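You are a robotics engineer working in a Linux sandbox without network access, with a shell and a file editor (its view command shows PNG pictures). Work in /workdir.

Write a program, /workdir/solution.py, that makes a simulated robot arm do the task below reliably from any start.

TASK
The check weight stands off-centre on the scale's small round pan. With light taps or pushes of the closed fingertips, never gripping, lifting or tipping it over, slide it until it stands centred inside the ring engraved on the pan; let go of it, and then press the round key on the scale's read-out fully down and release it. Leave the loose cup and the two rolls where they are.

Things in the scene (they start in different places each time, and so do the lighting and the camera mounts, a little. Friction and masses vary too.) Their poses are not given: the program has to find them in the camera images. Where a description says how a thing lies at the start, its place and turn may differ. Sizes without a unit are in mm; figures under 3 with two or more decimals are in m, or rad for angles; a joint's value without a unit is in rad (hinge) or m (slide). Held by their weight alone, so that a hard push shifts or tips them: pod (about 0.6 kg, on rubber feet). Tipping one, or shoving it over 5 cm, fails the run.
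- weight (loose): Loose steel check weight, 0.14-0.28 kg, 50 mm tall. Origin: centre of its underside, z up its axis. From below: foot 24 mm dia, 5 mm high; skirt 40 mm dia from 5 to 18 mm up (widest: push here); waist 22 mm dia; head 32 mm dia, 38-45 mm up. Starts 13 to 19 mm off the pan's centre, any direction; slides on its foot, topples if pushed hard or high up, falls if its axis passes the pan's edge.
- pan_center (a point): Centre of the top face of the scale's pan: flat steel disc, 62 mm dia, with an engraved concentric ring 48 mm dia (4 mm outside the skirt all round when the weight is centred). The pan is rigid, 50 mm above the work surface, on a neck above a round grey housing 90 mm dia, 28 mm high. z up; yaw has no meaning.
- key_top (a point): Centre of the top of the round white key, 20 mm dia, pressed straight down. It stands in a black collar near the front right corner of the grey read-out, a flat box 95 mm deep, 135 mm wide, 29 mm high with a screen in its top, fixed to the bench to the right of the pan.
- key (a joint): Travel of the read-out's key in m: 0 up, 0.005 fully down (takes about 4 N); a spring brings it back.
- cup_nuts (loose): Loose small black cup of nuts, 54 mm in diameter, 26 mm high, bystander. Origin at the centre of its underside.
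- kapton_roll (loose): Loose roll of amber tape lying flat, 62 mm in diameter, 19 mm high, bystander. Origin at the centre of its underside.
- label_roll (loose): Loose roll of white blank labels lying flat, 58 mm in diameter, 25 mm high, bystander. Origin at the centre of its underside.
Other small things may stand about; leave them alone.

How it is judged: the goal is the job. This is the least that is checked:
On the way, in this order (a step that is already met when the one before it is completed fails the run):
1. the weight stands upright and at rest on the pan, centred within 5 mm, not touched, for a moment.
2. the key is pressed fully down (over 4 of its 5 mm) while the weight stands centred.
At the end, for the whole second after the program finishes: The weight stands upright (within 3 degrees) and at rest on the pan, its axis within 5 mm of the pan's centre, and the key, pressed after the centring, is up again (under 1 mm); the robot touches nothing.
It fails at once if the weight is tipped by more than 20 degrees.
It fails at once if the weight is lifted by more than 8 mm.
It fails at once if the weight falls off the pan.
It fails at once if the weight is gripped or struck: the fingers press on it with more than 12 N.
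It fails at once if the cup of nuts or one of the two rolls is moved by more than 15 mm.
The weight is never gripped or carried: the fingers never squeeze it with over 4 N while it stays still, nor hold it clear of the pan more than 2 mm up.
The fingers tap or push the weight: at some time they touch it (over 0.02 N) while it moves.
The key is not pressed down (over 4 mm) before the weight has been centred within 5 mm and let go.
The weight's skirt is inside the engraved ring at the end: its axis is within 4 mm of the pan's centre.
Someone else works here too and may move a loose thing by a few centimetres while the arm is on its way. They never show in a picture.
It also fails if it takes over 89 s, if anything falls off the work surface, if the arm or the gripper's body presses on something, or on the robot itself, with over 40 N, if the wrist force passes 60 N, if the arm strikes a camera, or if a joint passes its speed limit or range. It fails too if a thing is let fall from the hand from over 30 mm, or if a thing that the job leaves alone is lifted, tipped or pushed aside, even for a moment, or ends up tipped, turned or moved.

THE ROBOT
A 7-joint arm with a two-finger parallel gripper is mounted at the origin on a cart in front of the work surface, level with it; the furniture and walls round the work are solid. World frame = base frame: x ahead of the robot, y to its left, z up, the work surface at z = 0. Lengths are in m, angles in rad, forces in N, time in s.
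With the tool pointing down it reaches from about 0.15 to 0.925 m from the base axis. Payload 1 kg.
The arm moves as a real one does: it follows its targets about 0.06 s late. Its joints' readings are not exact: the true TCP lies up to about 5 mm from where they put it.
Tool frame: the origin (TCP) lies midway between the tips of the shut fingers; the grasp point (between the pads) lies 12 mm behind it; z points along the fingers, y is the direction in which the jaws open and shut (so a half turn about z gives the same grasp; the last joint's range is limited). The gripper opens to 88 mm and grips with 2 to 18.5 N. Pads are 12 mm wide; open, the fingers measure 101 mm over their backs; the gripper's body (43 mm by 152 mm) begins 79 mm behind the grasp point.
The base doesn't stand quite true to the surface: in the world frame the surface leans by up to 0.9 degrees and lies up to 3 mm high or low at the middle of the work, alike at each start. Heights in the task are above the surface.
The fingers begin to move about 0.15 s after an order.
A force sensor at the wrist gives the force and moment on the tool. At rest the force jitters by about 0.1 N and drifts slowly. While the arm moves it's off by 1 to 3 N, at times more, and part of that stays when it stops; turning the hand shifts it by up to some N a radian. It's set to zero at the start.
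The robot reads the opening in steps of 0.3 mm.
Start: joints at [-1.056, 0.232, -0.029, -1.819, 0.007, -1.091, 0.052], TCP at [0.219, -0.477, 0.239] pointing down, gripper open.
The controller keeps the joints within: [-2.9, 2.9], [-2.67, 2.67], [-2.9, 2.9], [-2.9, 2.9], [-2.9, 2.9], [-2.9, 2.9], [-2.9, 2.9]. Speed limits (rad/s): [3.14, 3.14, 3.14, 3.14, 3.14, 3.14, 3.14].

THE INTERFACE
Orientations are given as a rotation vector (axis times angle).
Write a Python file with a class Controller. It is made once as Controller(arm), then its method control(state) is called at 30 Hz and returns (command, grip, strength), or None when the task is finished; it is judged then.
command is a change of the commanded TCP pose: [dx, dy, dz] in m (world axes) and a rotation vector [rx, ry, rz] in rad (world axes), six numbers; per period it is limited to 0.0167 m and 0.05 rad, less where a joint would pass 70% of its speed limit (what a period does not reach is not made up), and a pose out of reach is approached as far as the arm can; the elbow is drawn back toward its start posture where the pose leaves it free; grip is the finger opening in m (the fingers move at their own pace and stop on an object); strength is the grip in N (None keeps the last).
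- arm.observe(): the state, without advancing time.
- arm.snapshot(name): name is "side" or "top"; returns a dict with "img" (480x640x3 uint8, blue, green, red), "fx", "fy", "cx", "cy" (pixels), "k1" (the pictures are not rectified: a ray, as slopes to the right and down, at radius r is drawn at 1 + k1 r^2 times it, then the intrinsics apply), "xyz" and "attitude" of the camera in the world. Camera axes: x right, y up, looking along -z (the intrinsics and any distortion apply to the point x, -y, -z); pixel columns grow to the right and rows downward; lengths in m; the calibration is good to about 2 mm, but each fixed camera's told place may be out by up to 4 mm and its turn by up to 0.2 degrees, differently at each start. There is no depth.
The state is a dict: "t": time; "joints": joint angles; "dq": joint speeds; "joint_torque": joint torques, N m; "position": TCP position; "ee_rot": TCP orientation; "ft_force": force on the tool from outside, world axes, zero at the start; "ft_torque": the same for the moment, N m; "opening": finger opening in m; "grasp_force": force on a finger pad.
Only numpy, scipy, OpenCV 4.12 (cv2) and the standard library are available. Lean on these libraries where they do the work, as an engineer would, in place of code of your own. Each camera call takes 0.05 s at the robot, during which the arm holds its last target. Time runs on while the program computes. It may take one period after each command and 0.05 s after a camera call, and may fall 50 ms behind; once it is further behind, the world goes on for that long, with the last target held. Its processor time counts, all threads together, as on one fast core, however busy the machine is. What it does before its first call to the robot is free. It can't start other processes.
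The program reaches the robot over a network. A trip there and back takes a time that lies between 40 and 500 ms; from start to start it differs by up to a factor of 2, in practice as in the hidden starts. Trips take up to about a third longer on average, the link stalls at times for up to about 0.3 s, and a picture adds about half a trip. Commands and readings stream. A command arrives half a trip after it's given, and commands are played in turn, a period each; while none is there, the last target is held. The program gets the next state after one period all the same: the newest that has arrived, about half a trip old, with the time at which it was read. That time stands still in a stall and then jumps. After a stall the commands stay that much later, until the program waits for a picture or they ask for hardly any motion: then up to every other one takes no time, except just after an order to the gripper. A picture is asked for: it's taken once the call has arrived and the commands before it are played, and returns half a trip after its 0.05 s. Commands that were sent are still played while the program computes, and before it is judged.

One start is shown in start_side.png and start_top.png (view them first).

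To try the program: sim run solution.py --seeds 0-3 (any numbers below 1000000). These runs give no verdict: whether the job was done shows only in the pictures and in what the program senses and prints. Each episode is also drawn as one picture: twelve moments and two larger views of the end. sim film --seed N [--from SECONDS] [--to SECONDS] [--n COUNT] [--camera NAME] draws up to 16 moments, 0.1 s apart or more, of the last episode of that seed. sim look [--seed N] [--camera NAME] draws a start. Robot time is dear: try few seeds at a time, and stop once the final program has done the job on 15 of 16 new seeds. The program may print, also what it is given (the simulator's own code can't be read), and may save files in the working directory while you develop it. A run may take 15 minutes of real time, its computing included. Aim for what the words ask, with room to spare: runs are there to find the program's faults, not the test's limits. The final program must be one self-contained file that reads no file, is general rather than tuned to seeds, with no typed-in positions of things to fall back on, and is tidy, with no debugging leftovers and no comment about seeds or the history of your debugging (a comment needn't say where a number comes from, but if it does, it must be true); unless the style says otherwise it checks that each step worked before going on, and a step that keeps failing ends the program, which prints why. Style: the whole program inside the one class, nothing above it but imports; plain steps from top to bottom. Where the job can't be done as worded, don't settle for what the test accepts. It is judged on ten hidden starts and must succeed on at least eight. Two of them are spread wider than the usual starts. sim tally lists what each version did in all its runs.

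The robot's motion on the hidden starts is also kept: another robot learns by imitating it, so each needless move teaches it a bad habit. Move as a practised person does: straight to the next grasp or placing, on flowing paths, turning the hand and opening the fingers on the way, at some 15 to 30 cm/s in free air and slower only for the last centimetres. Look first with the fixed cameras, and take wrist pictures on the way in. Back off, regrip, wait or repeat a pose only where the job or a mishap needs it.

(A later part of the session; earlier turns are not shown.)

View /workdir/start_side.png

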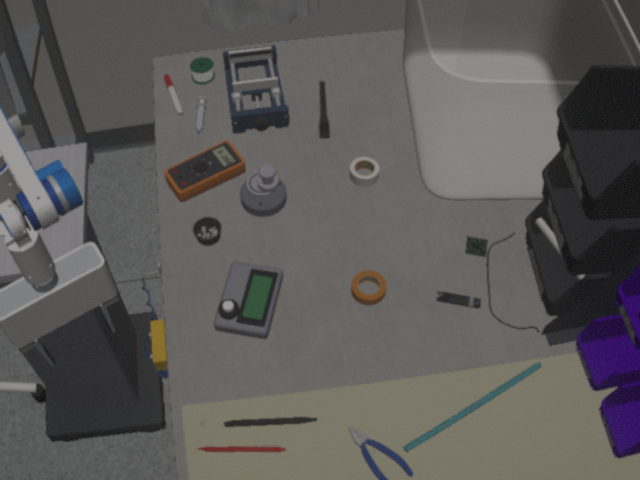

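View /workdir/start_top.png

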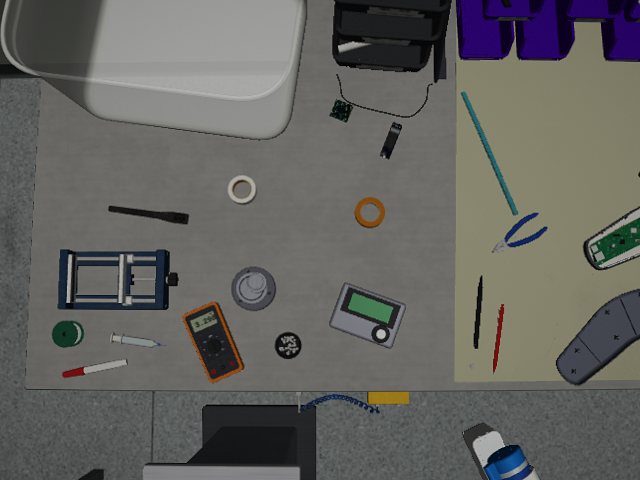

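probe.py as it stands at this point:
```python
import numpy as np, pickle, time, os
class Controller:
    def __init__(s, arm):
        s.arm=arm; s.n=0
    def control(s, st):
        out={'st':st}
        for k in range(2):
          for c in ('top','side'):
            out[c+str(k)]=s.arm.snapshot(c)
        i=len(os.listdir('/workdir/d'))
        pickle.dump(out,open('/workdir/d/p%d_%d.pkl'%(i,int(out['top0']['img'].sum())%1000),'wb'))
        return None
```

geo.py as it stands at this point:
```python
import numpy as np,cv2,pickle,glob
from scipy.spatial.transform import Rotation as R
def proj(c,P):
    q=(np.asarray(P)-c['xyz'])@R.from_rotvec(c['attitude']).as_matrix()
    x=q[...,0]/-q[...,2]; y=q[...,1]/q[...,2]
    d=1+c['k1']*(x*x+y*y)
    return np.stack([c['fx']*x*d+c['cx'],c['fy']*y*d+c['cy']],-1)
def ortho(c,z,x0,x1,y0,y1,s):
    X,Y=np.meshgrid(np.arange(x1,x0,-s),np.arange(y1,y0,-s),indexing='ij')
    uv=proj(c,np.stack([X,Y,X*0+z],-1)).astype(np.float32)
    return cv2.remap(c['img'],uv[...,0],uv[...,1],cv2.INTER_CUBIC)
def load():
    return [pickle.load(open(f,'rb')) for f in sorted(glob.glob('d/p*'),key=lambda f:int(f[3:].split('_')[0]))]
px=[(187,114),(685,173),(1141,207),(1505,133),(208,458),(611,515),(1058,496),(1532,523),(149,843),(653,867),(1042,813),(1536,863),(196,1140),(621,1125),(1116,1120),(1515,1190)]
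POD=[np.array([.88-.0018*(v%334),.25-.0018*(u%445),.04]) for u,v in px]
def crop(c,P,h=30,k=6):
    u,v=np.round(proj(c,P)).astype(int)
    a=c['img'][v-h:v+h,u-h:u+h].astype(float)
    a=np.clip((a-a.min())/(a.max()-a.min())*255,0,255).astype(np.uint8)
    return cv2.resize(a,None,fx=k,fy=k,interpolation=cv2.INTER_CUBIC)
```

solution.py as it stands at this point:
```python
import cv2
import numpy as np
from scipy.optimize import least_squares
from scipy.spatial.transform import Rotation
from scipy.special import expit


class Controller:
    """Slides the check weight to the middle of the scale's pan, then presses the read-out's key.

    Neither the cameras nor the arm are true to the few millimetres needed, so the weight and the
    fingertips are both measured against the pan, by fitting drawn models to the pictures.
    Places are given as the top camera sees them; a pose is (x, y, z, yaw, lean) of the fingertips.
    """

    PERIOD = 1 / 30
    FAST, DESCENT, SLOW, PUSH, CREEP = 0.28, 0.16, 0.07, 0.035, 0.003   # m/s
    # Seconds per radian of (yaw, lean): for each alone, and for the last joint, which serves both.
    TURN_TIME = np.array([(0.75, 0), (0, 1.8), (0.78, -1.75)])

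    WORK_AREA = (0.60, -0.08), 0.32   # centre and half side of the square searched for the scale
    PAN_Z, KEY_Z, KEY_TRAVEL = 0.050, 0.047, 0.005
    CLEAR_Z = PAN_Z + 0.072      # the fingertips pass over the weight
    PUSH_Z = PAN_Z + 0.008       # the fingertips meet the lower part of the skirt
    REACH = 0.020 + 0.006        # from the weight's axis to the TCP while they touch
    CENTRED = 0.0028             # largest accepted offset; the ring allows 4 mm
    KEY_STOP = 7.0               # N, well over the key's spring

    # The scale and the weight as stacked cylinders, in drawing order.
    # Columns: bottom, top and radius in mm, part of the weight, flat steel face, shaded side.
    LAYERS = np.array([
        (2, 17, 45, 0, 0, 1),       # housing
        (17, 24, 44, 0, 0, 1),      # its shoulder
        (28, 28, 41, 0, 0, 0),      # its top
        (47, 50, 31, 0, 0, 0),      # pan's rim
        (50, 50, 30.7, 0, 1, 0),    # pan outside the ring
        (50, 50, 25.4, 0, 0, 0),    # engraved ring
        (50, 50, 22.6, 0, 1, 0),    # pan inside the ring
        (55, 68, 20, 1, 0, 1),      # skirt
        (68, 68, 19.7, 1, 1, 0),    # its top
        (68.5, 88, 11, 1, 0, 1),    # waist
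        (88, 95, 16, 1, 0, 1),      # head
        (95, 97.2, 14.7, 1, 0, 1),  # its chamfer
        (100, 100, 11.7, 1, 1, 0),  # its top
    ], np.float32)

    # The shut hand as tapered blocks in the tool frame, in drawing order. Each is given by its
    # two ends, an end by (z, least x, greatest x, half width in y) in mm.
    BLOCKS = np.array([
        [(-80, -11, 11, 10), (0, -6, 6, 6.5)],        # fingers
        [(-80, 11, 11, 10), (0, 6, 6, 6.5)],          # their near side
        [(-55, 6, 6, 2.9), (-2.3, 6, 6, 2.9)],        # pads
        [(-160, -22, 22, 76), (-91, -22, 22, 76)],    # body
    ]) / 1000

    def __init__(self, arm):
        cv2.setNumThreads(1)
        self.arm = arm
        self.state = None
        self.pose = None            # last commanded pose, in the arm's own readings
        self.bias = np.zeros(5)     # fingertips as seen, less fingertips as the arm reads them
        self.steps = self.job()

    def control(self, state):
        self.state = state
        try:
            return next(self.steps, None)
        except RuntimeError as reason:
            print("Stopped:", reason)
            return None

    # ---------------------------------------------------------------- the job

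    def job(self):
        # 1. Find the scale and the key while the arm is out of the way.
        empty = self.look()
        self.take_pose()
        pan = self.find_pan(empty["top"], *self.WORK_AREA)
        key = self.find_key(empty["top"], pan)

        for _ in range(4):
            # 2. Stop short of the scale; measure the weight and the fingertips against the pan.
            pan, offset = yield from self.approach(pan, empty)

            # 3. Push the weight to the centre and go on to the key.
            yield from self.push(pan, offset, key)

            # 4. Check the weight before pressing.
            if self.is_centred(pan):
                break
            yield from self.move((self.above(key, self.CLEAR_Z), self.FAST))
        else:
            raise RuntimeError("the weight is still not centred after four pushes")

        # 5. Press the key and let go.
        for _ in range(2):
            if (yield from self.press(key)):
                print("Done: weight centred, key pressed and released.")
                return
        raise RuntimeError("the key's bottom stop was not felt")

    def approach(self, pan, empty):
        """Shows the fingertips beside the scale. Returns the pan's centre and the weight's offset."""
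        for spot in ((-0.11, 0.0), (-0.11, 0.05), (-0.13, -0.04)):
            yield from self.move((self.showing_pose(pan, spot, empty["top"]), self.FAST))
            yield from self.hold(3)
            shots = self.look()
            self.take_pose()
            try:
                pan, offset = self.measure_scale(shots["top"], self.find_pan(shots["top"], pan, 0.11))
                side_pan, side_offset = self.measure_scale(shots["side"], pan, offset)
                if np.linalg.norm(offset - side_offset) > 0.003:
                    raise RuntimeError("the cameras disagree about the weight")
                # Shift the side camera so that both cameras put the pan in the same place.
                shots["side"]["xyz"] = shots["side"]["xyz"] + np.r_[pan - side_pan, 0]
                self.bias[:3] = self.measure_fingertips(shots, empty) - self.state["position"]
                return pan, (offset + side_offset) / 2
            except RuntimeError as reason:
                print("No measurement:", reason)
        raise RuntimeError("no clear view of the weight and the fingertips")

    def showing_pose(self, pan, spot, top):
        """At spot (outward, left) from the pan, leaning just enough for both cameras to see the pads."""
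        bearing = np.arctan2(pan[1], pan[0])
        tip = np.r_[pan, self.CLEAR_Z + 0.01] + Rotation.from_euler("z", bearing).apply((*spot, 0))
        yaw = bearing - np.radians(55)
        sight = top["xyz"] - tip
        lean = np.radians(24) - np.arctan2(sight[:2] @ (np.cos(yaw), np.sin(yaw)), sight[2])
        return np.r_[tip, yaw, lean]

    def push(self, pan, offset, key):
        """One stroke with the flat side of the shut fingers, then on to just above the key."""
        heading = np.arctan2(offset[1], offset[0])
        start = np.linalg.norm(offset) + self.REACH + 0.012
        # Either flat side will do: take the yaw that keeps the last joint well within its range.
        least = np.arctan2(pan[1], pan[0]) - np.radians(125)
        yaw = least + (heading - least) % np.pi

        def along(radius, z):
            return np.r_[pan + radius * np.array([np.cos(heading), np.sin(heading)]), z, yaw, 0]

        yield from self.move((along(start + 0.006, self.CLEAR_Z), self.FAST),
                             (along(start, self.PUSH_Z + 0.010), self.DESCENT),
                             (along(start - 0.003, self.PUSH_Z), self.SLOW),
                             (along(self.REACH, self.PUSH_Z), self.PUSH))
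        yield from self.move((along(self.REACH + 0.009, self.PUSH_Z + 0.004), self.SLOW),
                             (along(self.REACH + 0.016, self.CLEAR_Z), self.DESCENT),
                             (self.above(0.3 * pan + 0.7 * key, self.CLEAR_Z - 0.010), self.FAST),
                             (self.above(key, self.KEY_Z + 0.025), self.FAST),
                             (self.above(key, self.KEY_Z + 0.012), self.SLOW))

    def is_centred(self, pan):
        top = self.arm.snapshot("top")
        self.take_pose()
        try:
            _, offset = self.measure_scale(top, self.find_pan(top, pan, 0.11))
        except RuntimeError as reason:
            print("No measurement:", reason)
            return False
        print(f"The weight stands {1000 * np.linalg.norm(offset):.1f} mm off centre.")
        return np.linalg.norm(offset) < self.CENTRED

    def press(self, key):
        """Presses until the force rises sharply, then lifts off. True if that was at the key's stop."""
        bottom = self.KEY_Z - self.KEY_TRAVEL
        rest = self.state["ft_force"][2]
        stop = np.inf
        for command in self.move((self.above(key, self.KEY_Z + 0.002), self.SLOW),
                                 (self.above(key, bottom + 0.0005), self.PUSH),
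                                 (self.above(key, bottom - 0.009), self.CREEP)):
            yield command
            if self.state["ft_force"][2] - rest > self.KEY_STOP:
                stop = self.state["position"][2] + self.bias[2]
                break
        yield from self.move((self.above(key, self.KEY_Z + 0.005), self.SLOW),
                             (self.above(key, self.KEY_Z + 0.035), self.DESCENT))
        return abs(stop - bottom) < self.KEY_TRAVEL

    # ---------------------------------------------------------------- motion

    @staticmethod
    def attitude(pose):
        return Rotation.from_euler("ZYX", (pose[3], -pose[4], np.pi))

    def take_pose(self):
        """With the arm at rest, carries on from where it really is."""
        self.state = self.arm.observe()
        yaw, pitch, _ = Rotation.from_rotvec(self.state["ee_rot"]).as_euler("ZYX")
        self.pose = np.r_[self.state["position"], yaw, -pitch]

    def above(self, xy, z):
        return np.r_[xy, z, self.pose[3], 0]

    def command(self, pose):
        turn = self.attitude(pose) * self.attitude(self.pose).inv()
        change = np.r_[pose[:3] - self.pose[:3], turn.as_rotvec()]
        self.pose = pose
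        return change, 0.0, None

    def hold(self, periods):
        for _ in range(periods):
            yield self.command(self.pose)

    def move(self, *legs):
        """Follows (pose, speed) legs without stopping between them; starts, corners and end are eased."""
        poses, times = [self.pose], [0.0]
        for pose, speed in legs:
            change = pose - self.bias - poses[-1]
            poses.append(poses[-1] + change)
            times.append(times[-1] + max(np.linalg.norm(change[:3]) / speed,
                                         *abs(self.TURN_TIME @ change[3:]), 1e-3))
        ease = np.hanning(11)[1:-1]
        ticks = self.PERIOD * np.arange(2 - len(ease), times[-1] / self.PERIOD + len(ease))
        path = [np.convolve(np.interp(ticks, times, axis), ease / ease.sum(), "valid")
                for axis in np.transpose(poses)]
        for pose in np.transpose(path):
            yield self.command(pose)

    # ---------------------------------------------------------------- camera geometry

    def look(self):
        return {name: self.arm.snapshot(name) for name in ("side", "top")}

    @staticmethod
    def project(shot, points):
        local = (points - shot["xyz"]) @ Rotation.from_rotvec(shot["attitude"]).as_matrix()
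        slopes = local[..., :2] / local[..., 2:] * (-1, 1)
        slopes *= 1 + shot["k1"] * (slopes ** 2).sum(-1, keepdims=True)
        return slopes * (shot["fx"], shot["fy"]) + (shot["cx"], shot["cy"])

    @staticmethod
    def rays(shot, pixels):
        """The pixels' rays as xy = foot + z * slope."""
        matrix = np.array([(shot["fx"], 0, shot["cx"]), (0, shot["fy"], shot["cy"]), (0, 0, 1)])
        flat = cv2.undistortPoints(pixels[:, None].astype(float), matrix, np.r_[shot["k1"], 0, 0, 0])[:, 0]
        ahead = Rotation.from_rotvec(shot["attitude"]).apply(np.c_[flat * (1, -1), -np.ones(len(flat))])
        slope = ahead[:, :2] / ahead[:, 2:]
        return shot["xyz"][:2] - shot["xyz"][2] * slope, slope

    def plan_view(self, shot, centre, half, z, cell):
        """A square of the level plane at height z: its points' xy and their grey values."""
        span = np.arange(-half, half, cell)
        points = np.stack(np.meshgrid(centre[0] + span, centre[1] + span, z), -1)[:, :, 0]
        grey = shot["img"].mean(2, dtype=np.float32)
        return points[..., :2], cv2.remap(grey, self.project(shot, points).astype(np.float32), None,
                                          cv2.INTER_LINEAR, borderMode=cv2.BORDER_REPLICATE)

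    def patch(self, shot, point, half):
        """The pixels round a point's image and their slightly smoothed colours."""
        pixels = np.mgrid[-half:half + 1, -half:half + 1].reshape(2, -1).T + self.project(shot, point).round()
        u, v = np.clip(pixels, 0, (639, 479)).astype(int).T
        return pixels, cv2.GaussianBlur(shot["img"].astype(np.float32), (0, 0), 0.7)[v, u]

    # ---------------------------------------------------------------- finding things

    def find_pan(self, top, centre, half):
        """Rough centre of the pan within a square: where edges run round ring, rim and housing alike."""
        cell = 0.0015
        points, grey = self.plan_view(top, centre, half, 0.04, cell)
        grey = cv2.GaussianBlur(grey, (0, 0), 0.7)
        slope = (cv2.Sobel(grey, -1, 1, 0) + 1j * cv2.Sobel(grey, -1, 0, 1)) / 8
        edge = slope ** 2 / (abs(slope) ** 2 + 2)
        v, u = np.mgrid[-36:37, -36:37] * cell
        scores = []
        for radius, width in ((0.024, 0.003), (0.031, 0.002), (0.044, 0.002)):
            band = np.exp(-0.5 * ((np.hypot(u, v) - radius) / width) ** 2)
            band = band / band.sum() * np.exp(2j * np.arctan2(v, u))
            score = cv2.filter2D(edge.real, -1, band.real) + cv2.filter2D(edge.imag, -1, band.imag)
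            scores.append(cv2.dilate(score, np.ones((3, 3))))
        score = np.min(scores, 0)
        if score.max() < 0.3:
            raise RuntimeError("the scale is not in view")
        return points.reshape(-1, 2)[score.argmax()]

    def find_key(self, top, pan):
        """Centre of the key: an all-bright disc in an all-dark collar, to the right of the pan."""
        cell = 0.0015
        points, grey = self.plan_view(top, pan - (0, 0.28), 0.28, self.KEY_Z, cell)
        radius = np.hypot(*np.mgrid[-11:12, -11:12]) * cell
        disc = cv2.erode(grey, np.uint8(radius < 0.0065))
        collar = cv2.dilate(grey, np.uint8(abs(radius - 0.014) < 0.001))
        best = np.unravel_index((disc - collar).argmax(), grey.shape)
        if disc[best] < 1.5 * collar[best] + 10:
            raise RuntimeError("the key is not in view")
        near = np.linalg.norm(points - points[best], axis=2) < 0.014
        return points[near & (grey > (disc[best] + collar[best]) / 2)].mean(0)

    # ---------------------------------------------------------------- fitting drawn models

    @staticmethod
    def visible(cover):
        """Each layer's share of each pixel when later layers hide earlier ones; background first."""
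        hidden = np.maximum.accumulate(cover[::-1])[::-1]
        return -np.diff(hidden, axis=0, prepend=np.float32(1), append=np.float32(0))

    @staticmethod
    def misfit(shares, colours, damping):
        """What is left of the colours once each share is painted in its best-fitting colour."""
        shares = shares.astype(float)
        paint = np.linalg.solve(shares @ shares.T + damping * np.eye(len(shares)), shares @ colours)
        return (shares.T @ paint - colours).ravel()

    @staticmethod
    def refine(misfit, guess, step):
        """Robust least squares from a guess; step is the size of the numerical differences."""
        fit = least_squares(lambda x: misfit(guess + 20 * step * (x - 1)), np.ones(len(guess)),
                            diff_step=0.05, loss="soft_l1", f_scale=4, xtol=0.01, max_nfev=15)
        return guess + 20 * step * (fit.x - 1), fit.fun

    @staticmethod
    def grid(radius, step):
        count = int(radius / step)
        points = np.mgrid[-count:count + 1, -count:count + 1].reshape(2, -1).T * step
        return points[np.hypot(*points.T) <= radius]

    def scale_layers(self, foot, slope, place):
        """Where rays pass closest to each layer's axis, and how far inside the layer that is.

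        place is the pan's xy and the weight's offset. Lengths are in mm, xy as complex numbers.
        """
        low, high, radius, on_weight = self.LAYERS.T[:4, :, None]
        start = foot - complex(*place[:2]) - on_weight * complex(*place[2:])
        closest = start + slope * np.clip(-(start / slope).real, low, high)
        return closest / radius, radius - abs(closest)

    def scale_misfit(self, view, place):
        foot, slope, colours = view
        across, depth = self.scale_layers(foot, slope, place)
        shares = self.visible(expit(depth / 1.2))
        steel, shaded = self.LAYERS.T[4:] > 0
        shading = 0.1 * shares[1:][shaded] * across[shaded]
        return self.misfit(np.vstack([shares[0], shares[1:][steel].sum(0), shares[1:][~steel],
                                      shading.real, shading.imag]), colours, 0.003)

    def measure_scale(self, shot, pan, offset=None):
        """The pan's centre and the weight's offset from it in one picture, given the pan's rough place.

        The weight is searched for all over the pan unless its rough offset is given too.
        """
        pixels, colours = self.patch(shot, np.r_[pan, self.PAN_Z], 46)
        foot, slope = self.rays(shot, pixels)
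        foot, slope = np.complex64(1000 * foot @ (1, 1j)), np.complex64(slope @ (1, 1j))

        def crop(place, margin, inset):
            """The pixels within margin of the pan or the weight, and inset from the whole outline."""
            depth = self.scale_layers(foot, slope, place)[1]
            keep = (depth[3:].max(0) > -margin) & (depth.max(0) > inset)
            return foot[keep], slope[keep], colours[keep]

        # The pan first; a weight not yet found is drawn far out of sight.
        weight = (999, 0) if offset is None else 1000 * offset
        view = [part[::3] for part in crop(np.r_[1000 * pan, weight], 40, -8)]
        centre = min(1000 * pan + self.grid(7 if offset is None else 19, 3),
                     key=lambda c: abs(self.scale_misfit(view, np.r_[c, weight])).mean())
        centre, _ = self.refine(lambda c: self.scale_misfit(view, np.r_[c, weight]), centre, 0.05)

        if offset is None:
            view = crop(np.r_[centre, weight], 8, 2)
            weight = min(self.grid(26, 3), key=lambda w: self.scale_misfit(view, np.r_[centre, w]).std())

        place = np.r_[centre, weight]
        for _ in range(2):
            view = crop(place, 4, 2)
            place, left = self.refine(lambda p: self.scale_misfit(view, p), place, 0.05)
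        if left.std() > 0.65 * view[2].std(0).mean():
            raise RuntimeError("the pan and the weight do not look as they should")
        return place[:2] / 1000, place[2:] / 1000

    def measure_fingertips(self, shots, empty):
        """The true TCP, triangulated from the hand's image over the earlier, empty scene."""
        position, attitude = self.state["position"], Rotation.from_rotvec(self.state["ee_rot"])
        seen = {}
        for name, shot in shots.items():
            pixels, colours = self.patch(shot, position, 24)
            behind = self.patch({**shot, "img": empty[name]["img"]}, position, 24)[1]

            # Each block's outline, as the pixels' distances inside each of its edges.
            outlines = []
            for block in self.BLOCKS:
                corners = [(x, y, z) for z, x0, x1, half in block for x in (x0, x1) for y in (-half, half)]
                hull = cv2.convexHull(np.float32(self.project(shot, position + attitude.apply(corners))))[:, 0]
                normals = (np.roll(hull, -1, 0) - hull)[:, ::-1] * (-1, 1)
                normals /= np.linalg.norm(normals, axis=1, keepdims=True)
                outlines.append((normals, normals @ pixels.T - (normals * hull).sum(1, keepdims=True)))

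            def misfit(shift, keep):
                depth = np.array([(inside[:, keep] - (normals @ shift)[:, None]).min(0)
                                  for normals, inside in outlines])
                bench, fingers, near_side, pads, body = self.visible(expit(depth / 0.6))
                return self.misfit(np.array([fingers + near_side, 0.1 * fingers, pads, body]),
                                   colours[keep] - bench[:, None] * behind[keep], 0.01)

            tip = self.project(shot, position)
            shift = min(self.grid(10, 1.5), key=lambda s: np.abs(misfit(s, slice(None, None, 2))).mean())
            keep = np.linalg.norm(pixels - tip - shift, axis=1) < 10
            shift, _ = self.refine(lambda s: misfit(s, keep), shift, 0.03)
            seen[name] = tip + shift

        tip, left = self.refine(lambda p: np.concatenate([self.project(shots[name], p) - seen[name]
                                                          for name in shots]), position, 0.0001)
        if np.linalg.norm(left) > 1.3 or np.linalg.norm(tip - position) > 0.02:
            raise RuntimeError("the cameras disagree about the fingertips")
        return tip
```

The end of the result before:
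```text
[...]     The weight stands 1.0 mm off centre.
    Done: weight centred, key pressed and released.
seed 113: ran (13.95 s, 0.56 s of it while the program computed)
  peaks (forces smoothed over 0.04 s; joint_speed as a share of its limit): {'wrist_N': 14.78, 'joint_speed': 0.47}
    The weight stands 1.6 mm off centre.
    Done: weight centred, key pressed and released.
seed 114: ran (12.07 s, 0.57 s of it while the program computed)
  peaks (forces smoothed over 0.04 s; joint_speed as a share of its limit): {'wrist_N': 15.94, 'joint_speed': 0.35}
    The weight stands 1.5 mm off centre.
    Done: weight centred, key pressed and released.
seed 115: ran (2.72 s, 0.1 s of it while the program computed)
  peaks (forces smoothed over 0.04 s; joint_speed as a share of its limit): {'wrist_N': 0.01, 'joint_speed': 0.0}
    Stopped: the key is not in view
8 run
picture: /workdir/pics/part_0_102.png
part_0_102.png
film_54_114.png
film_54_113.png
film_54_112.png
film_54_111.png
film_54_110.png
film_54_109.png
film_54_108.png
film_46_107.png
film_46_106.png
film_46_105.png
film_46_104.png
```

```bash
cd /workdir; sim run probe.py --seeds 115 >/dev/null; python3 -c "
from geo import *
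from solution import Controller
C=Controller(None);d=load()[-1];top=d['top0']
p=C.find_pan(top,*C.WORK_AREA);print(p)
cv2.imwrite('a.png',cv2.resize(top['img'][130:420,180:520],None,fx=4,fy=4,interpolation=cv2.INTER_CUBIC))
def sc(top):
    p=C.find_pan(top,*C.WORK_AREA);cell=.0015
    points, grey = C.plan_view(top, p - (0, 0.28), 0.28, C.KEY_Z, cell)
    radius = np.hypot(*np.mgrid[-11:12, -11:12]) * cell
    disc = cv2.erode(grey, np.uint8(radius < 0.0065)); collar = cv2.dilate(grey, np.uint8(abs(radius - 0.014) < 0.001))
    S=disc-collar;b=np.unravel_index(S.argmax(),grey.shape); far=np.linalg.norm(points-points[b],axis=2)>.02
    print(points[b].round(3),(points[b]-p).round(3),disc[b].round(),collar[b].round(),'second',S[far].max().round())
for x in load(): sc(x['top0'])
for f in glob.glob('L/*'): sc(pickle.load(open(f,'rb'))[0][1][1])
"
```

View /workdir/a.png

View /workdir/pics/part_0_102.png

```text
[ 0.6955 -0.1   ]
[ 0.563 -0.384] [-0.118 -0.297] 152.0 22.0 second 2.0
[ 0.48  -0.373] [-0.092 -0.191] 173.0 22.0 second 38.0
[ 0.47  -0.376] [-0.035 -0.171] 179.0 50.0 second 34.0
[ 0.471 -0.342] [-0.173 -0.288] 179.0 22.0 second 0.0
[ 0.411 -0.391] [-0.25 -0.27] 171.0 46.0 second 4.0
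[ 0.611 -0.346] [ 0.055 -0.302] 172.0 35.0 second -0.0
[ 0.42  -0.321] [-0.17  -0.272] 176.0 37.0 second 0.0
[ 0.509 -0.405] [-0.031 -0.305] 158.0 39.0 second -0.0
[ 0.41  -0.363] [-0.157 -0.348] 186.0 48.0 second 0.0
[ 0.423 -0.297] [-0.098 -0.173] 174.0 31.0 second 0.0
[ 0.383 -0.385] [-0.24  -0.365] 173.0 38.0 second 16.0
[ 0.602 -0.376] [ 0.073 -0.266] 156.0 22.0 second 0.0
[ 0.576 -0.354] [-0.058 -0.252] 177.0 48.0 second -0.0
[ 0.486 -0.376] [-0.176 -0.311] 168.0 36.0 second 1.0
[ 0.395 -0.288] [-0.28  -0.131] 139.0 48.0 second 16.0
[ 0.443 -0.346] [-0.101 -0.276] 173.0 58.0 second -0.0
[ 0.716 -0.109] [ 0.02  -0.009] 92.0 86.0 second -0.0
[ 0.47  -0.376] [-0.035 -0.171] 179.0 50.0 second 34.0
[ 0.449 -0.285] [-0.134 -0.173] 191.0 38.0 second 0.0
[ 0.42  -0.321] [-0.17  -0.272] 176.0 37.0 second -0.0
[ 0.509 -0.405] [-0.031 -0.305] 158.0 39.0 second -0.0
[ 0.41  -0.363] [-0.157 -0.348] 186.0 48.0 second -0.0
[ 0.528 -0.34 ] [ 0.059 -0.243] 137.0 31.0 second 0.0
[ 0.375 -0.366] [-0.142 -0.26 ] 185.0 58.0 second 0.0
[ 0.611 -0.346] [ 0.055 -0.302] 172.0 35.0 second -0.0
[ 0.612 -0.351] [ 0.037 -0.278] 151.0 31.0 second 1.0
[ 0.548 -0.4  ] [-0.119 -0.366] 156.0 29.0 second 1.0
[ 0.344 -0.325] [-0.236 -0.237] 168.0 34.0 second 2.0
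[ 0.411 -0.391] [-0.25 -0.27] 172.0 46.0 second 2.0
[ 0.383 -0.385] [-0.24  -0.365] 173.0 38.0 second 16.0
[ 0.536 -0.39 ] [ 0.061 -0.309] 180.0 29.0 second -0.0
[ 0.417 -0.381] [-0.268 -0.344] 170.0 23.0 second 0.0
[ 0.398 -0.304] [-0.086 -0.203] 165.0 26.0 second 1.0
[ 0.377 -0.385] [-0.088 -0.296] 150.0 28.0 second -0.0
[ 0.423 -0.297] [-0.098 -0.173] 174.0 30.0 second -0.0
```

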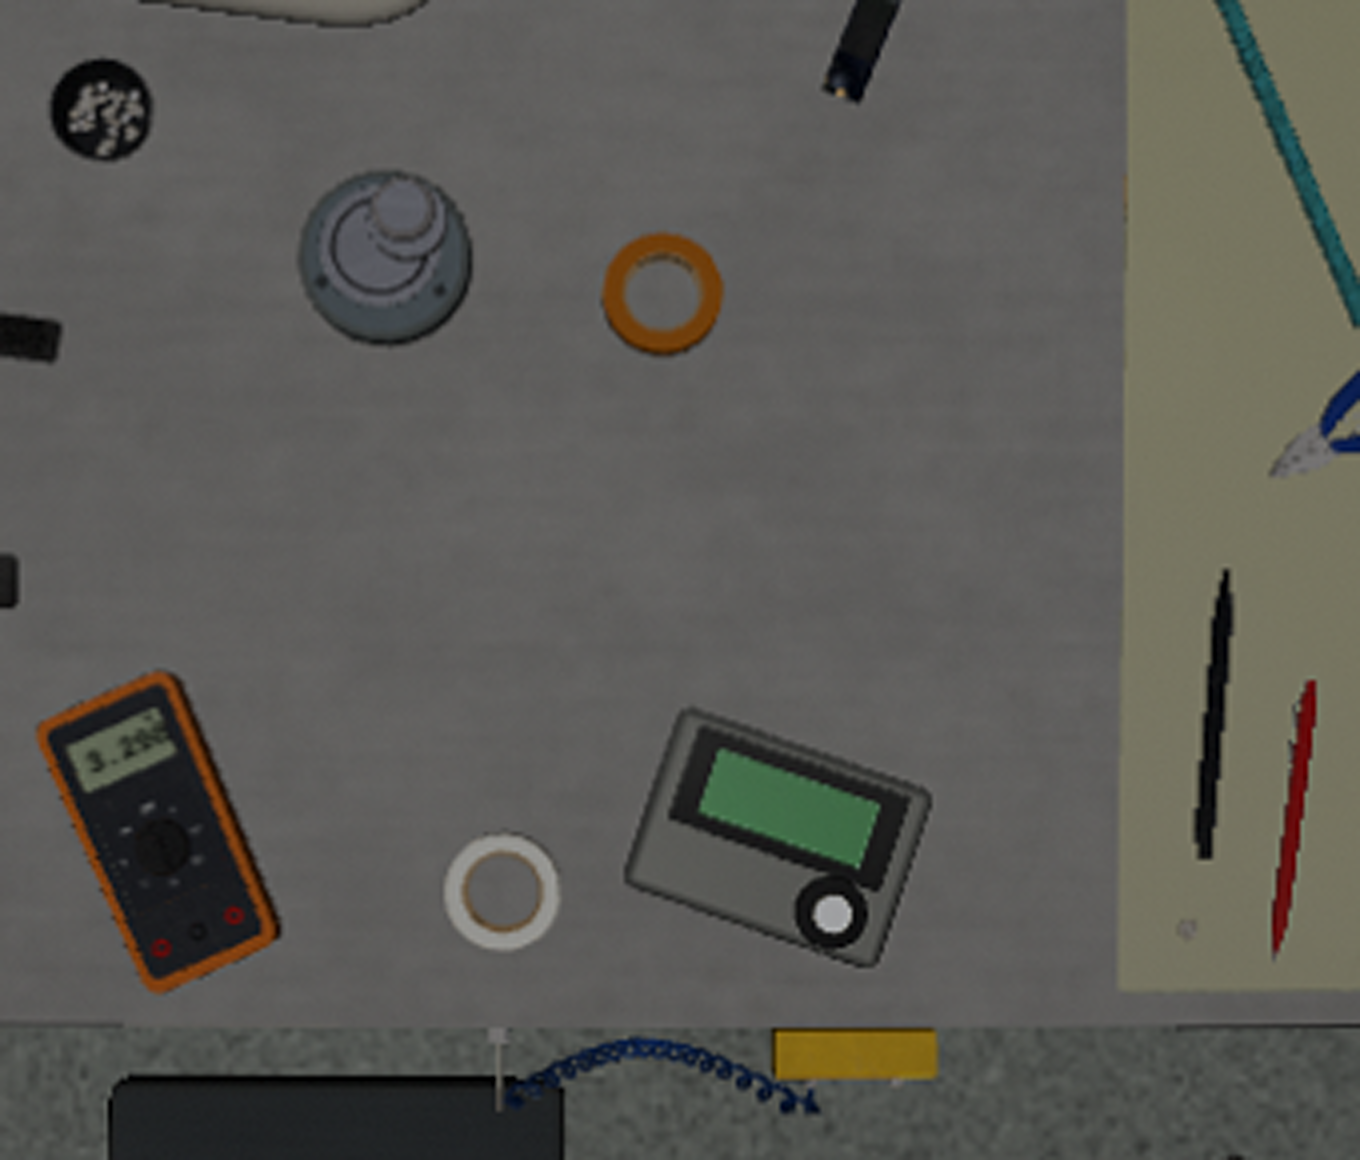

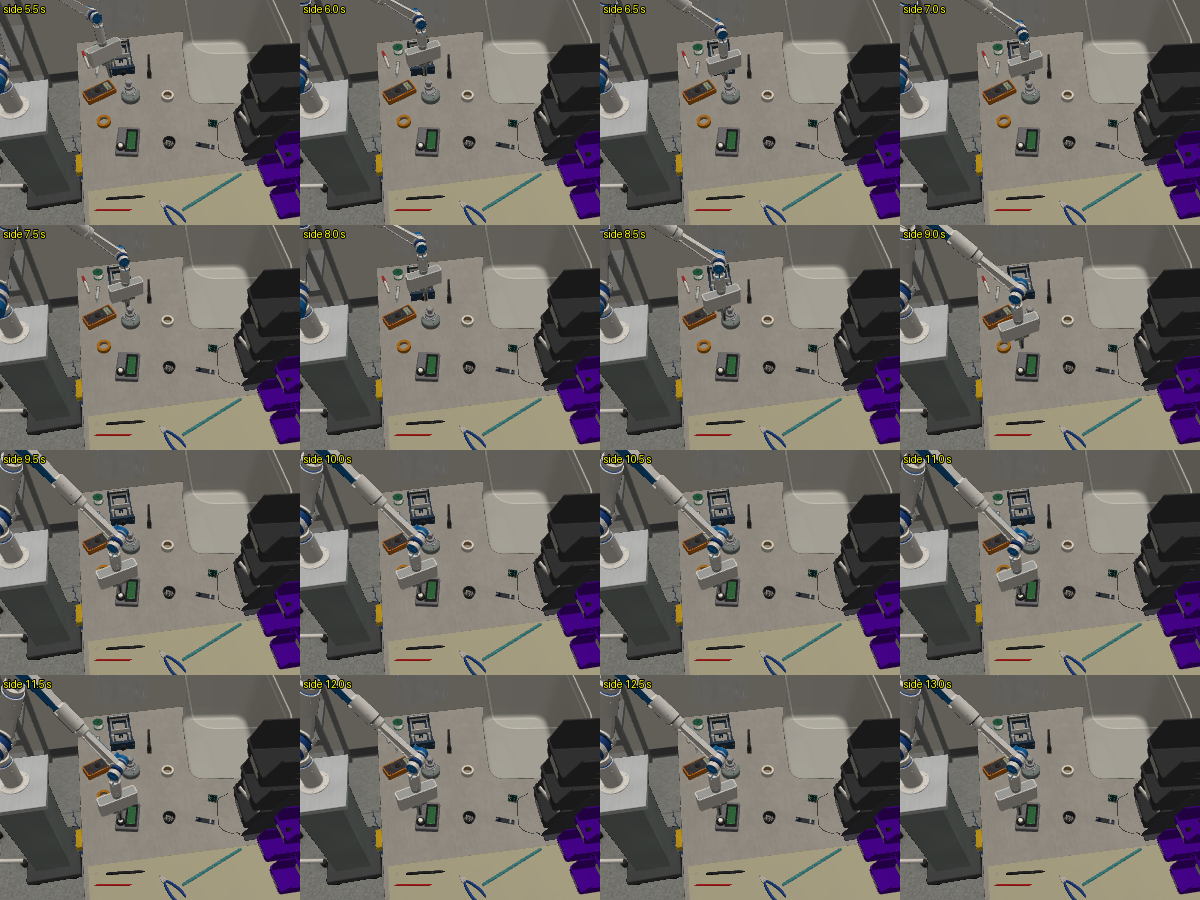

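```bash
cd /workdir; python3 - <<'E'
s=open('solution.py').read()
def rep(a,b):
    global s
    assert s.count(a)==1,a
    s=s.replace(a,b)
def between(a,b,new):
    global s
    i,j=s.index(a),s.index(b); s=s[:i]+new+s[j:]
rep("WORK_AREA = (0.60, -0.08), 0.32   # centre and half side of the square searched for the scale","WORK_AREA = (0.58, -0.18), 0.38   # centre and half side of the square that is searched")
rep('self.find_key(empty["top"], pan)','self.find_key(empty["top"], *self.WORK_AREA)')
rep("def find_key(self, top, pan):","def find_key(self, top, centre, half):")
rep("Centre of the key: an all-bright disc in an all-dark collar, to the right of the pan.","Centre of the key within a square: an all-bright disc in an all-dark collar.")
rep("self.plan_view(top, pan - (0, 0.28), 0.28, self.KEY_Z, cell)","self.plan_view(top, centre, half, self.KEY_Z, cell)")
rep('''            pan, offset = yield from self.approach(pan, empty)
''','''            pan, offset = yield from self.approach(pan, empty)
            if np.linalg.norm(offset) < self.CENTRED:
                yield from self.move(*self.legs_to_key(pan, key))
                break
''')
between("                             (along(self.REACH + 0.016, self.CLEAR_Z)","    def press",'''                             (along(self.REACH + 0.016, self.CLEAR_Z), self.DESCENT),
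                             *self.legs_to_key(pan, key))

    def legs_to_key(self, pan, key):
        return [(self.above(0.3 * pan + 0.7 * key, self.CLEAR_Z - 0.010), self.FAST),
                (self.above(key, self.KEY_Z + 0.025), self.FAST),
                (self.above(key, self.KEY_Z + 0.012), self.SLOW)]

    def is_centred(self, pan):
        """Asks the top camera, or the side camera if the arm hides the pan from above."""
        for name, expected in (("top", None), ("side", np.zeros(2))):
            shot = self.arm.snapshot(name)
            self.take_pose()
            try:
                _, offset = self.measure_scale(shot, pan, expected)
            except RuntimeError as reason:
                print("No measurement:", reason)
                continue
            print(f"The weight stands {1000 * np.linalg.norm(offset):.1f} mm off centre.")
            return np.linalg.norm(offset) < self.CENTRED
        return False

''')
rep('''        rest = self.state["ft_force"][2]
''','''        rest = self.state["ft_force"][2]
''')
open('solution.py','w').write(s)
E
cat > t6.py <<'E'
from geo import *
import time
src=open('solution.py').read().replace("        if score.max() < 0.3:","        b=points.reshape(-1,2)[score.argmax()]; self.m=(score.max(),score[np.linalg.norm(points-b,axis=2)>.03].max())\n        if score.max() < 0.3:").replace("        near = np.linalg","        self.k=((disc-collar).max(),(disc-collar)[np.linalg.norm(points-points[best],axis=2)>.02].max())\n        near = np.linalg").replace("        if left.std() > 0.65","        self.f=left.std()/view[2].std(0).mean()\n        if left.std() > 0.65")
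exec(src)
np.set_printoptions(precision=2,suppress=True,linewidth=200)
C=Controller(None); LL=[pickle.load(open(f,'rb'))[0] for f in sorted(glob.glob('L/*'))]
D=load();sets=[(d['top0'],d['side0']) for d in D[:3]+D[11:]]+[(S[1][1],S[0][1]) for S in LL]
for top,side in sets:
    t=time.process_time();p=C.find_pan(top,*C.WORK_AREA);k=C.find_key(top,*C.WORK_AREA);t=time.process_time()-t
    P,o=C.measure_scale(top,p)
    try: r=C.measure_scale(side,P,np.zeros(2))[1]*1e3
    except RuntimeError: r='rej'
    print(np.array(C.m),np.round(C.k),k,'%.2f'%t,o*1e3,'side from 0:',r,round(C.f,2))
# pan hidden by the forearm: paste the arm of a check picture across the pan
for S in LL[:8]:
    top,e=S[4][1],S[1][1]; P,o=C.measure_scale(top,C.find_pan(e,*C.WORK_AREA)); m=np.abs(top['img'].astype(int)-e['img']).max(2)>15
    c=proj(top,np.r_[P,.05]); m[:,:int(c[0])+35]=0; m[430:]=0; v,u=np.nonzero(m); v0=np.percentile(v,85); uL=u[abs(v-v0)<2].min(); s=''
    for d in(18,10,4,-4,-15):
        im=top['img'].copy(); im[(v-v0+c[1]).astype(int).clip(0,479),(u-uL+c[0]+d).astype(int).clip(0,639)]=top['img'][v,u]
        try: s+=' %.1f(%.2f)'%(np.linalg.norm(C.measure_scale({**top,'img':im},P)[1]-o)*1e3,C.f)
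        except RuntimeError: s+=' rej'
    print(s)
E
OMP_NUM_THREADS=1 python3 t6.py
```

```text
[0.45 0.32] [135.   7.] [ 0.56 -0.38] 0.16 [16.19 -4.89] side from 0: [16.11 -5.35] 0.19
[0.59 0.33] [151.  28.] [ 0.48 -0.37] 0.15 [14.28 -2.13] side from 0: [14.37 -1.95] 0.16
[0.62 0.31] [125.  22.] [ 0.47 -0.38] 0.15 [-14.57  -9.61] side from 0: rej 0.69
[0.5  0.32] [127.   4.] [ 0.6  -0.38] 0.15 [17.63 -0.26] side from 0: [17.95 -0.43] 0.16
[0.43 0.34] [131.   6.] [ 0.58 -0.35] 0.15 [ 2.54 17.36] side from 0: [-1.22 -3.83] 0.61
[0.46 0.3 ] [136.   3.] [ 0.49 -0.38] 0.14 [ 5.52 15.55] side from 0: [-1.   -5.48] 0.59
[0.51 0.34] [144.  15.] [ 0.39 -0.29] 0.14 [  9.69 -11.75] side from 0: rej 0.7
[0.52 0.34] [111.   1.] [ 0.44 -0.35] 0.14 [13.85  6.67] side from 0: [13.79  6.07] 0.16
[0.47 0.3 ] [135.   3.] [ 0.36 -0.33] 0.14 [ 10.68 -14.64] side from 0: rej 0.66
[0.62 0.31] [124.  23.] [ 0.47 -0.38] 0.14 [-14.57  -9.59] side from 0: rej 0.69
[0.45 0.32] [118.   6.] [ 0.61 -0.35] 0.14 [17.24  4.77] side from 0: [17.57  4.31] 0.16
[0.47 0.34] [140.   0.] [ 0.42 -0.32] 0.14 [ 5.55 15.66] side from 0: [-2.66 -1.13] 0.6
[0.53 0.28] [119.   4.] [ 0.38 -0.39] 0.15 [-13.28  11.08] side from 0: [-13.69  11.81] 0.19
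[0.61 0.31] [122.   5.] [ 0.51 -0.41] 0.15 [-8.22 10.23] side from 0: [-8.29 10.36] 0.16
[0.64 0.32] [134.   0.] [ 0.34 -0.33] 0.15 [-11.98 -10.64] side from 0: [-11.85 -10.88] 0.14
[0.48 0.29] [139.  -0.] [ 0.61 -0.35] 0.15 [12.46  8.04] side from 0: [ 4.8  -6.35] 0.62
[0.45 0.33] [150.   0.] [ 0.42 -0.38] 0.15 [13.22  7.64] side from 0: [13.34  7.29] 0.14
[0.48 0.33] [141.  15.] [ 0.41 -0.36] 0.15 [ 7.13 13.88] side from 0: [ 0.2  -1.68] 0.61
[0.63 0.31] [127.  -0.] [ 0.37 -0.37] 0.14 [ -3.51 -13.49] side from 0: [ -3.31 -13.86] 0.16
[0.65 0.3 ] [144.   7.] [ 0.42 -0.3 ] 0.14 [ -1.08 -15.1 ] side from 0: [ -0.53 -15.47] 0.14
[0.56 0.33] [109.   0.] [ 0.53 -0.34] 0.15 [-14.98  -6.07] side from 0: [-14.35  -5.83] 0.32
[0.43 0.32] [128.   0.] [ 0.55 -0.4 ] 0.16 [14.61  4.17] side from 0: [14.69  3.52] 0.16
[0.61 0.33] [148.   8.] [ 0.4  -0.31] 0.16 [-3.43 12.88] side from 0: [-0.15 -5.85] 0.61
[0.49 0.33] [148.  11.] [ 0.54 -0.39] 0.17 [-5.26 16.83] side from 0: [1.25 3.01] 0.59
[0.67 0.3 ] [136.   9.] [ 0.38 -0.39] 0.16 [  4.27 -12.98] side from 0: [  4.13 -13.21] 0.14
[0.5 0.3] [124.   0.] [ 0.41 -0.39] 0.16 [-4.1  16.43] side from 0: [-1.21  1.03] 0.63
[0.66 0.28] [155.   1.] [ 0.45 -0.28] 0.16 [-14.75  -0.37] side from 0: [-14.86  -0.37] 0.17
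 0.0(0.39) 38.4(0.63) rej rej rej
 0.0(0.25) rej rej rej 30.7(0.58)
 28.2(0.55) 28.0(0.57) 21.6(0.60) 22.7(0.59) 28.9(0.63)
 0.0(0.49) 25.1(0.47) 20.1(0.45) 25.8(0.56) rej
 0.1(0.39) rej rej 24.8(0.65) 31.0(0.57)
 16.3(0.48) rej rej rej rej
 0.1(0.45) 25.0(0.61) rej 45.1(0.65) 37.2(0.64)
 0.0(0.43) 27.3(0.59) 25.7(0.63) 28.7(0.60) rej
```

```bash
cd /workdir; cat > t7.py <<'E'
from geo import *
from solution import Controller
np.set_printoptions(precision=2,suppress=True,linewidth=200)
C=Controller(None); LL=[pickle.load(open(f,'rb'))[0] for f in sorted(glob.glob('L/*'))]
D=load();sets=[d['top0'] for d in D[:3]+D[11:]]+[S[1][1] for S in LL]+[S[3][1] for S in LL[:6]]
out={}
for top in sets:
    p=C.find_pan(top,*C.WORK_AREA); cell=.0015
    pts,g=C.plan_view(top,*C.WORK_AREA,.04,cell); g=cv2.GaussianBlur(g,(0,0),.7)
    sl=(cv2.Sobel(g,-1,1,0)+1j*cv2.Sobel(g,-1,0,1))/8
    v,u=np.mgrid[-36:37,-36:37]*cell; far=np.linalg.norm(pts-p,axis=2)>.02
    for eps in(.5,2,6):
        e=sl**2/(abs(sl)**2+eps); sc=[]
        for r,w in((.024,.003),(.031,.002),(.044,.002)):
            b=np.exp(-.5*((np.hypot(u,v)-r)/w)**2); b=b/b.sum()*np.exp(2j*np.arctan2(v,u))
            sc.append(cv2.dilate(cv2.filter2D(e.real,-1,b.real)+cv2.filter2D(e.imag,-1,b.imag),np.ones((3,3))))
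        for n,S in(('min',np.min(sc,0)),('mean',np.mean(sc,0)),('gm',np.cbrt(np.prod(np.clip(sc,0,1),0)))):
            out.setdefault((eps,n),[]).append((S[~far].max(),S[far].max(),*pts[far][S[far].argmax()]))
for k,v in out.items():
    v=np.array(v);print(k,v[:,0].min().round(2),v[:,1].max().round(2),(v[:,0]/v[:,1]).min().round(2),v[:3,2:].ravel())
E
OMP_NUM_THREADS=1 python3 t7.py
```

```text
(0.5, 'min') 0.43 0.4 1.18 [0.51 0.16 0.51 0.16 0.51 0.15]
(0.5, 'mean') 0.58 0.6 1.01 [ 0.76 -0.02  0.72 -0.23  0.67 -0.23]
(0.5, 'gm') 0.57 0.45 1.39 [ 0.76 -0.02  0.74 -0.1   0.68 -0.24]
(2, 'min') 0.43 0.37 1.29 [0.51 0.16 0.51 0.16 0.51 0.15]
(2, 'mean') 0.55 0.56 1.01 [ 0.76 -0.02  0.72 -0.23  0.67 -0.23]
(2, 'gm') 0.53 0.42 1.41 [ 0.75 -0.03  0.74 -0.1   0.68 -0.24]
(6, 'min') 0.4 0.33 1.39 [0.51 0.16 0.51 0.16 0.51 0.16]
(6, 'mean') 0.49 0.52 0.98 [ 0.76 -0.02  0.73 -0.23  0.67 -0.23]
(6, 'gm') 0.48 0.39 1.37 [ 0.75 -0.03  0.51  0.16  0.51  0.15]
```

```bash
cd /workdir; python3 - <<'E'
s=open('solution.py').read()
def rep(a,b):
    global s
    assert s.count(a)==1,a
    s=s.replace(a,b)
def between(a,b,new):
    global s
    i,j=s.index(a),s.index(b); s=s[:i]+new+s[j:]
rep("score = np.min(scores, 0)\n        if score.max() < 0.3:","score = np.cbrt(np.clip(scores, 0, 1).prod(0))\n        if score.max() < 0.35:")
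rep("(abs(slope) ** 2 + 2)","(abs(slope) ** 2 + 3)")
between("    def is_centred","    def press",'''    def is_centred(self, pan):
        """Asks the top camera; if that says no, the side camera too, as the arm may be in the way."""
        for name, expected, tolerance in (("top", None, 0.65), ("side", np.zeros(2), 0.45)):
            shot = self.arm.snapshot(name)
            self.take_pose()
            try:
                distance = np.linalg.norm(self.measure_scale(shot, pan, expected, tolerance)[1])
            except RuntimeError as reason:
                print("No measurement:", reason)
                continue
            print(f"The {name} camera shows the weight {1000 * distance:.1f} mm off centre.")
            if distance < self.CENTRED:
                return True
        return False

''')
rep("def measure_scale(self, shot, pan, offset=None):","def measure_scale(self, shot, pan, offset=None, tolerance=0.65):")
rep("unless its rough offset is given too.\n","unless its rough offset is given too.\n        tolerance is the share of the picture's contrast that the fit may leave unexplained.\n")
rep("left.std() > 0.65 *","left.std() > tolerance *")
open('solution.py','w').write(s)
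E
cat solution.py wrap.txt > dev.py; cat >> dev.py <<'E'
Logged = Controller
class Controller(Logged):
    n=0; c=0
    def push(s,pan,offset,key):
        s.n+=1
        return super().push(pan+(offset/np.linalg.norm(offset)*.006 if s.n==1 else 0),offset,key)
    def is_centred(s,pan):
        s.c+=1
        if s.c==2:
            sh=s.arm.snapshot('side')
            try: print('side check',s.measure_scale(sh,pan,np.zeros(2),.45)[1]*1e3)
            except RuntimeError as e: print(e)
            s.take_pose(); return False
        return super().is_centred(pan)
E
sim run dev.py --seeds 115 | grep -v drawn
```

```text
seed 115: ran (29.77 s, 1.31 s of it while the program computed)
  peaks (forces smoothed over 0.04 s; joint_speed as a share of its limit): {'wrist_N': 22.52, 'joint_speed': 0.39}
  printed:
    t 5.0 pan [694.47 -99.23] off [ 10.66 -14.65]
    t 5.0 pan [ 698.75 -102.62] off [ 10.58 -15.5 ]
    t 10.8 pan [694.43 -99.11] off [ 4.48 -4.32]
    The top camera shows the weight 6.2 mm off centre.
    t 11.6 pan [ 698.69 -102.55] off [ 4.34 -4.67]
    The side camera shows the weight 6.4 mm off centre.
    t 15.1 pan [694.43 -99.1 ] off [ 4.48 -4.32]
    t 15.1 pan [ 698.66 -102.58] off [ 4.36 -4.64]
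    t 19.9 pan [ 698.58 -102.43] off [ 0.6  -0.04]
    side check [ 0.6  -0.04]
    t 24.3 pan [694.31 -99.01] off [0.93 0.19]
    t 24.3 pan [ 698.67 -102.39] off [ 0.55 -0.09]
    Done: weight centred, key pressed and released.
    458528 bias [-6.36 -0.9  -0.27]
1 run
```

```bash
cd /workdir; sim run solution.py --seeds 200-207 | grep -v "drawn\|printed";  sim run solution.py --seeds 208-215 | grep -v "drawn\|printed"; ls -t pics | head -3; sim tally | tail -20; grep -n "self\.q\|seed" solution.py
```

```text
seed 200: ran (16.02 s, 0.62 s of it while the program computed)
  peaks (forces smoothed over 0.04 s; joint_speed as a share of its limit): {'wrist_N': 15.28, 'joint_speed': 0.31}
    The top camera shows the weight 0.7 mm off centre.
    Done: weight centred, key pressed and released.
seed 201: ran (15.07 s, 0.6 s of it while the program computed)
  peaks (forces smoothed over 0.04 s; joint_speed as a share of its limit): {'wrist_N': 18.06, 'joint_speed': 0.44}
    The top camera shows the weight 1.1 mm off centre.
    Done: weight centred, key pressed and released.
seed 202: ran (14.03 s, 0.62 s of it while the program computed)
  peaks (forces smoothed over 0.04 s; joint_speed as a share of its limit): {'wrist_N': 12.26, 'joint_speed': 0.33}
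    The top camera shows the weight 1.7 mm off centre.
    Done: weight centred, key pressed and released.
seed 203: ran (14.53 s, 0.61 s of it while the program computed)
  peaks (forces smoothed over 0.04 s; joint_speed as a share of its limit): {'wrist_N': 14.41, 'joint_speed': 0.31}
    The top camera shows the weight 1.9 mm off centre.
    Done: weight centred, key pressed and released.
seed 204: ran (13.29 s, 0.59 s of it while the program computed)
  peaks (forces smoothed over 0.04 s; joint_speed as a share of its limit): {'wrist_N': 12.52, 'joint_speed': 0.43}
    The top camera shows the weight 1.3 mm off centre.
    Done: weight centred, key pressed and released.
seed 205: ran (12.49 s, 0.61 s of it while the program computed)
  peaks (forces smoothed over 0.04 s; joint_speed as a share of its limit): {'wrist_N': 11.83, 'joint_speed': 0.47}
    The top camera shows the weight 0.2 mm off centre.
    Done: weight centred, key pressed and released.
seed 206: ran (14.58 s, 0.63 s of it while the program computed)
  peaks (forces smoothed over 0.04 s; joint_speed as a share of its limit): {'wrist_N': 18.48, 'joint_speed': 0.41}
    The top camera shows the weight 0.9 mm off centre.
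    Done: weight centred, key pressed and released.
seed 207: ran (15.67 s, 0.57 s of it while the program computed)
  peaks (forces smoothed over 0.04 s; joint_speed as a share of its limit): {'wrist_N': 12.76, 'joint_speed': 0.43}
    The top camera shows the weight 0.6 mm off centre.
    Done: weight centred, key pressed and released.
8 run
seed 208: ran (13.89 s, 0.58 s of it while the program computed)
  peaks (forces smoothed over 0.04 s; joint_speed as a share of its limit): {'wrist_N': 12.36, 'joint_speed': 0.4}
    The top camera shows the weight 1.0 mm off centre.
    Done: weight centred, key pressed and released.
seed 209: ran (13.83 s, 0.57 s of it while the program computed)
  peaks (forces smoothed over 0.04 s; joint_speed as a share of its limit): {'wrist_N': 15.16, 'joint_speed': 0.4}
    The top camera shows the weight 1.3 mm off centre.
    Done: weight centred, key pressed and released.
seed 210: ran (15.53 s, 0.62 s of it while the program computed)
  peaks (forces smoothed over 0.04 s; joint_speed as a share of its limit): {'wrist_N': 12.69, 'joint_speed': 0.5}
    The top camera shows the weight 0.6 mm off centre.
    Done: weight centred, key pressed and released.
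seed 211: ran (16.01 s, 0.6 s of it while the program computed)
  peaks (forces smoothed over 0.04 s; joint_speed as a share of its limit): {'wrist_N': 12.84, 'joint_speed': 0.43}
    The top camera shows the weight 0.3 mm off centre.
    Done: weight centred, key pressed and released.
seed 212: ran (12.97 s, 0.57 s of it while the program computed)
  peaks (forces smoothed over 0.04 s; joint_speed as a share of its limit): {'wrist_N': 13.57, 'joint_speed': 0.43}
    The top camera shows the weight 0.9 mm off centre.
    Done: weight centred, key pressed and released.
seed 213: ran (14.6 s, 0.57 s of it while the program computed)
  peaks (forces smoothed over 0.04 s; joint_speed as a share of its limit): {'wrist_N': 16.15, 'joint_speed': 0.3}
    The top camera shows the weight 1.4 mm off centre.
    Done: weight centred, key pressed and released.
seed 214: ran (13.37 s, 0.61 s of it while the program computed)
  peaks (forces smoothed over 0.04 s; joint_speed as a share of its limit): {'wrist_N': 16.71, 'joint_speed': 0.47}
    The top camera shows the weight 1.3 mm off centre.
    Done: weight centred, key pressed and released.
seed 215: ran (14.07 s, 0.57 s of it while the program computed)
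  peaks (forces smoothed over 0.04 s; joint_speed as a share of its limit): {'wrist_N': 12.41, 'joint_speed': 0.41}
    The top camera shows the weight 1.3 mm off centre.
    Done: weight centred, key pressed and released.
8 run
film_72_215.png
film_72_214.png
film_72_213.png
version 1, probe.py: 4 runs, on seeds 0-3; peak wrist force 0 N, highest fall 0 mm, largest shift of a thing to be left alone 0 mm
version 2, probe.py: 13 runs, on seeds 4-15,115; peak wrist force 0 N, highest fall 0 mm, largest shift of a thing to be left alone 0 mm
version 3, probe2.py: 1 runs, on seeds 1; peak wrist force 1 N, highest fall 0 mm, largest shift of a thing to be left alone 0 mm
version 4, dev.py: 3 runs, on seeds 0-2; peak wrist force 28 N, highest fall 0 mm, largest shift of a thing to be left alone 0 mm
version 5, dev.py: 8 runs, on seeds 3-10; peak wrist force 34 N, highest fall 0 mm, largest shift of a thing to be left alone 0 mm
version 6, dev.py: 10 runs, on seeds 20-29; peak wrist force 24 N, highest fall 0 mm, largest shift of a thing to be left alone 0 mm
version 7, solution.py: 16 runs, on seeds 100-115; peak wrist force 23 N, highest fall 0 mm, largest shift of a thing to be left alone 0 mm
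version 8, dev.py: 1 runs, on seeds 115; peak wrist force 22 N, highest fall 0 mm, largest shift of a thing to be left alone 0 mm
version 9, solution.py as it stands: 16 runs, on seeds 200-215; peak wrist force 18 N, highest fall 0 mm, largest shift of a thing to be left alone 0 mm
```

View /workdir/pics/film_72_215.png

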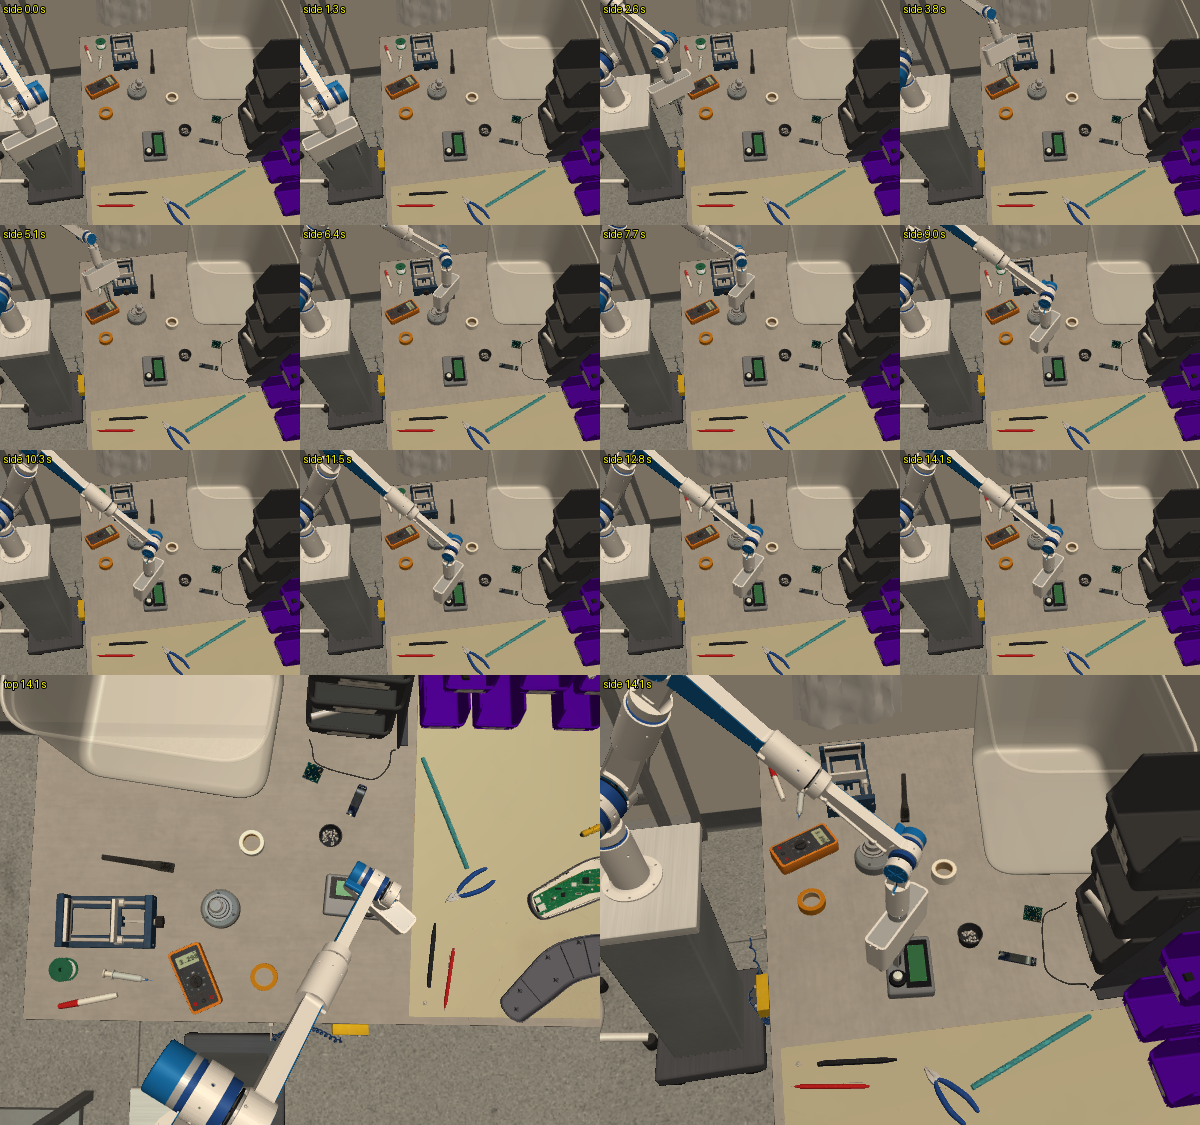

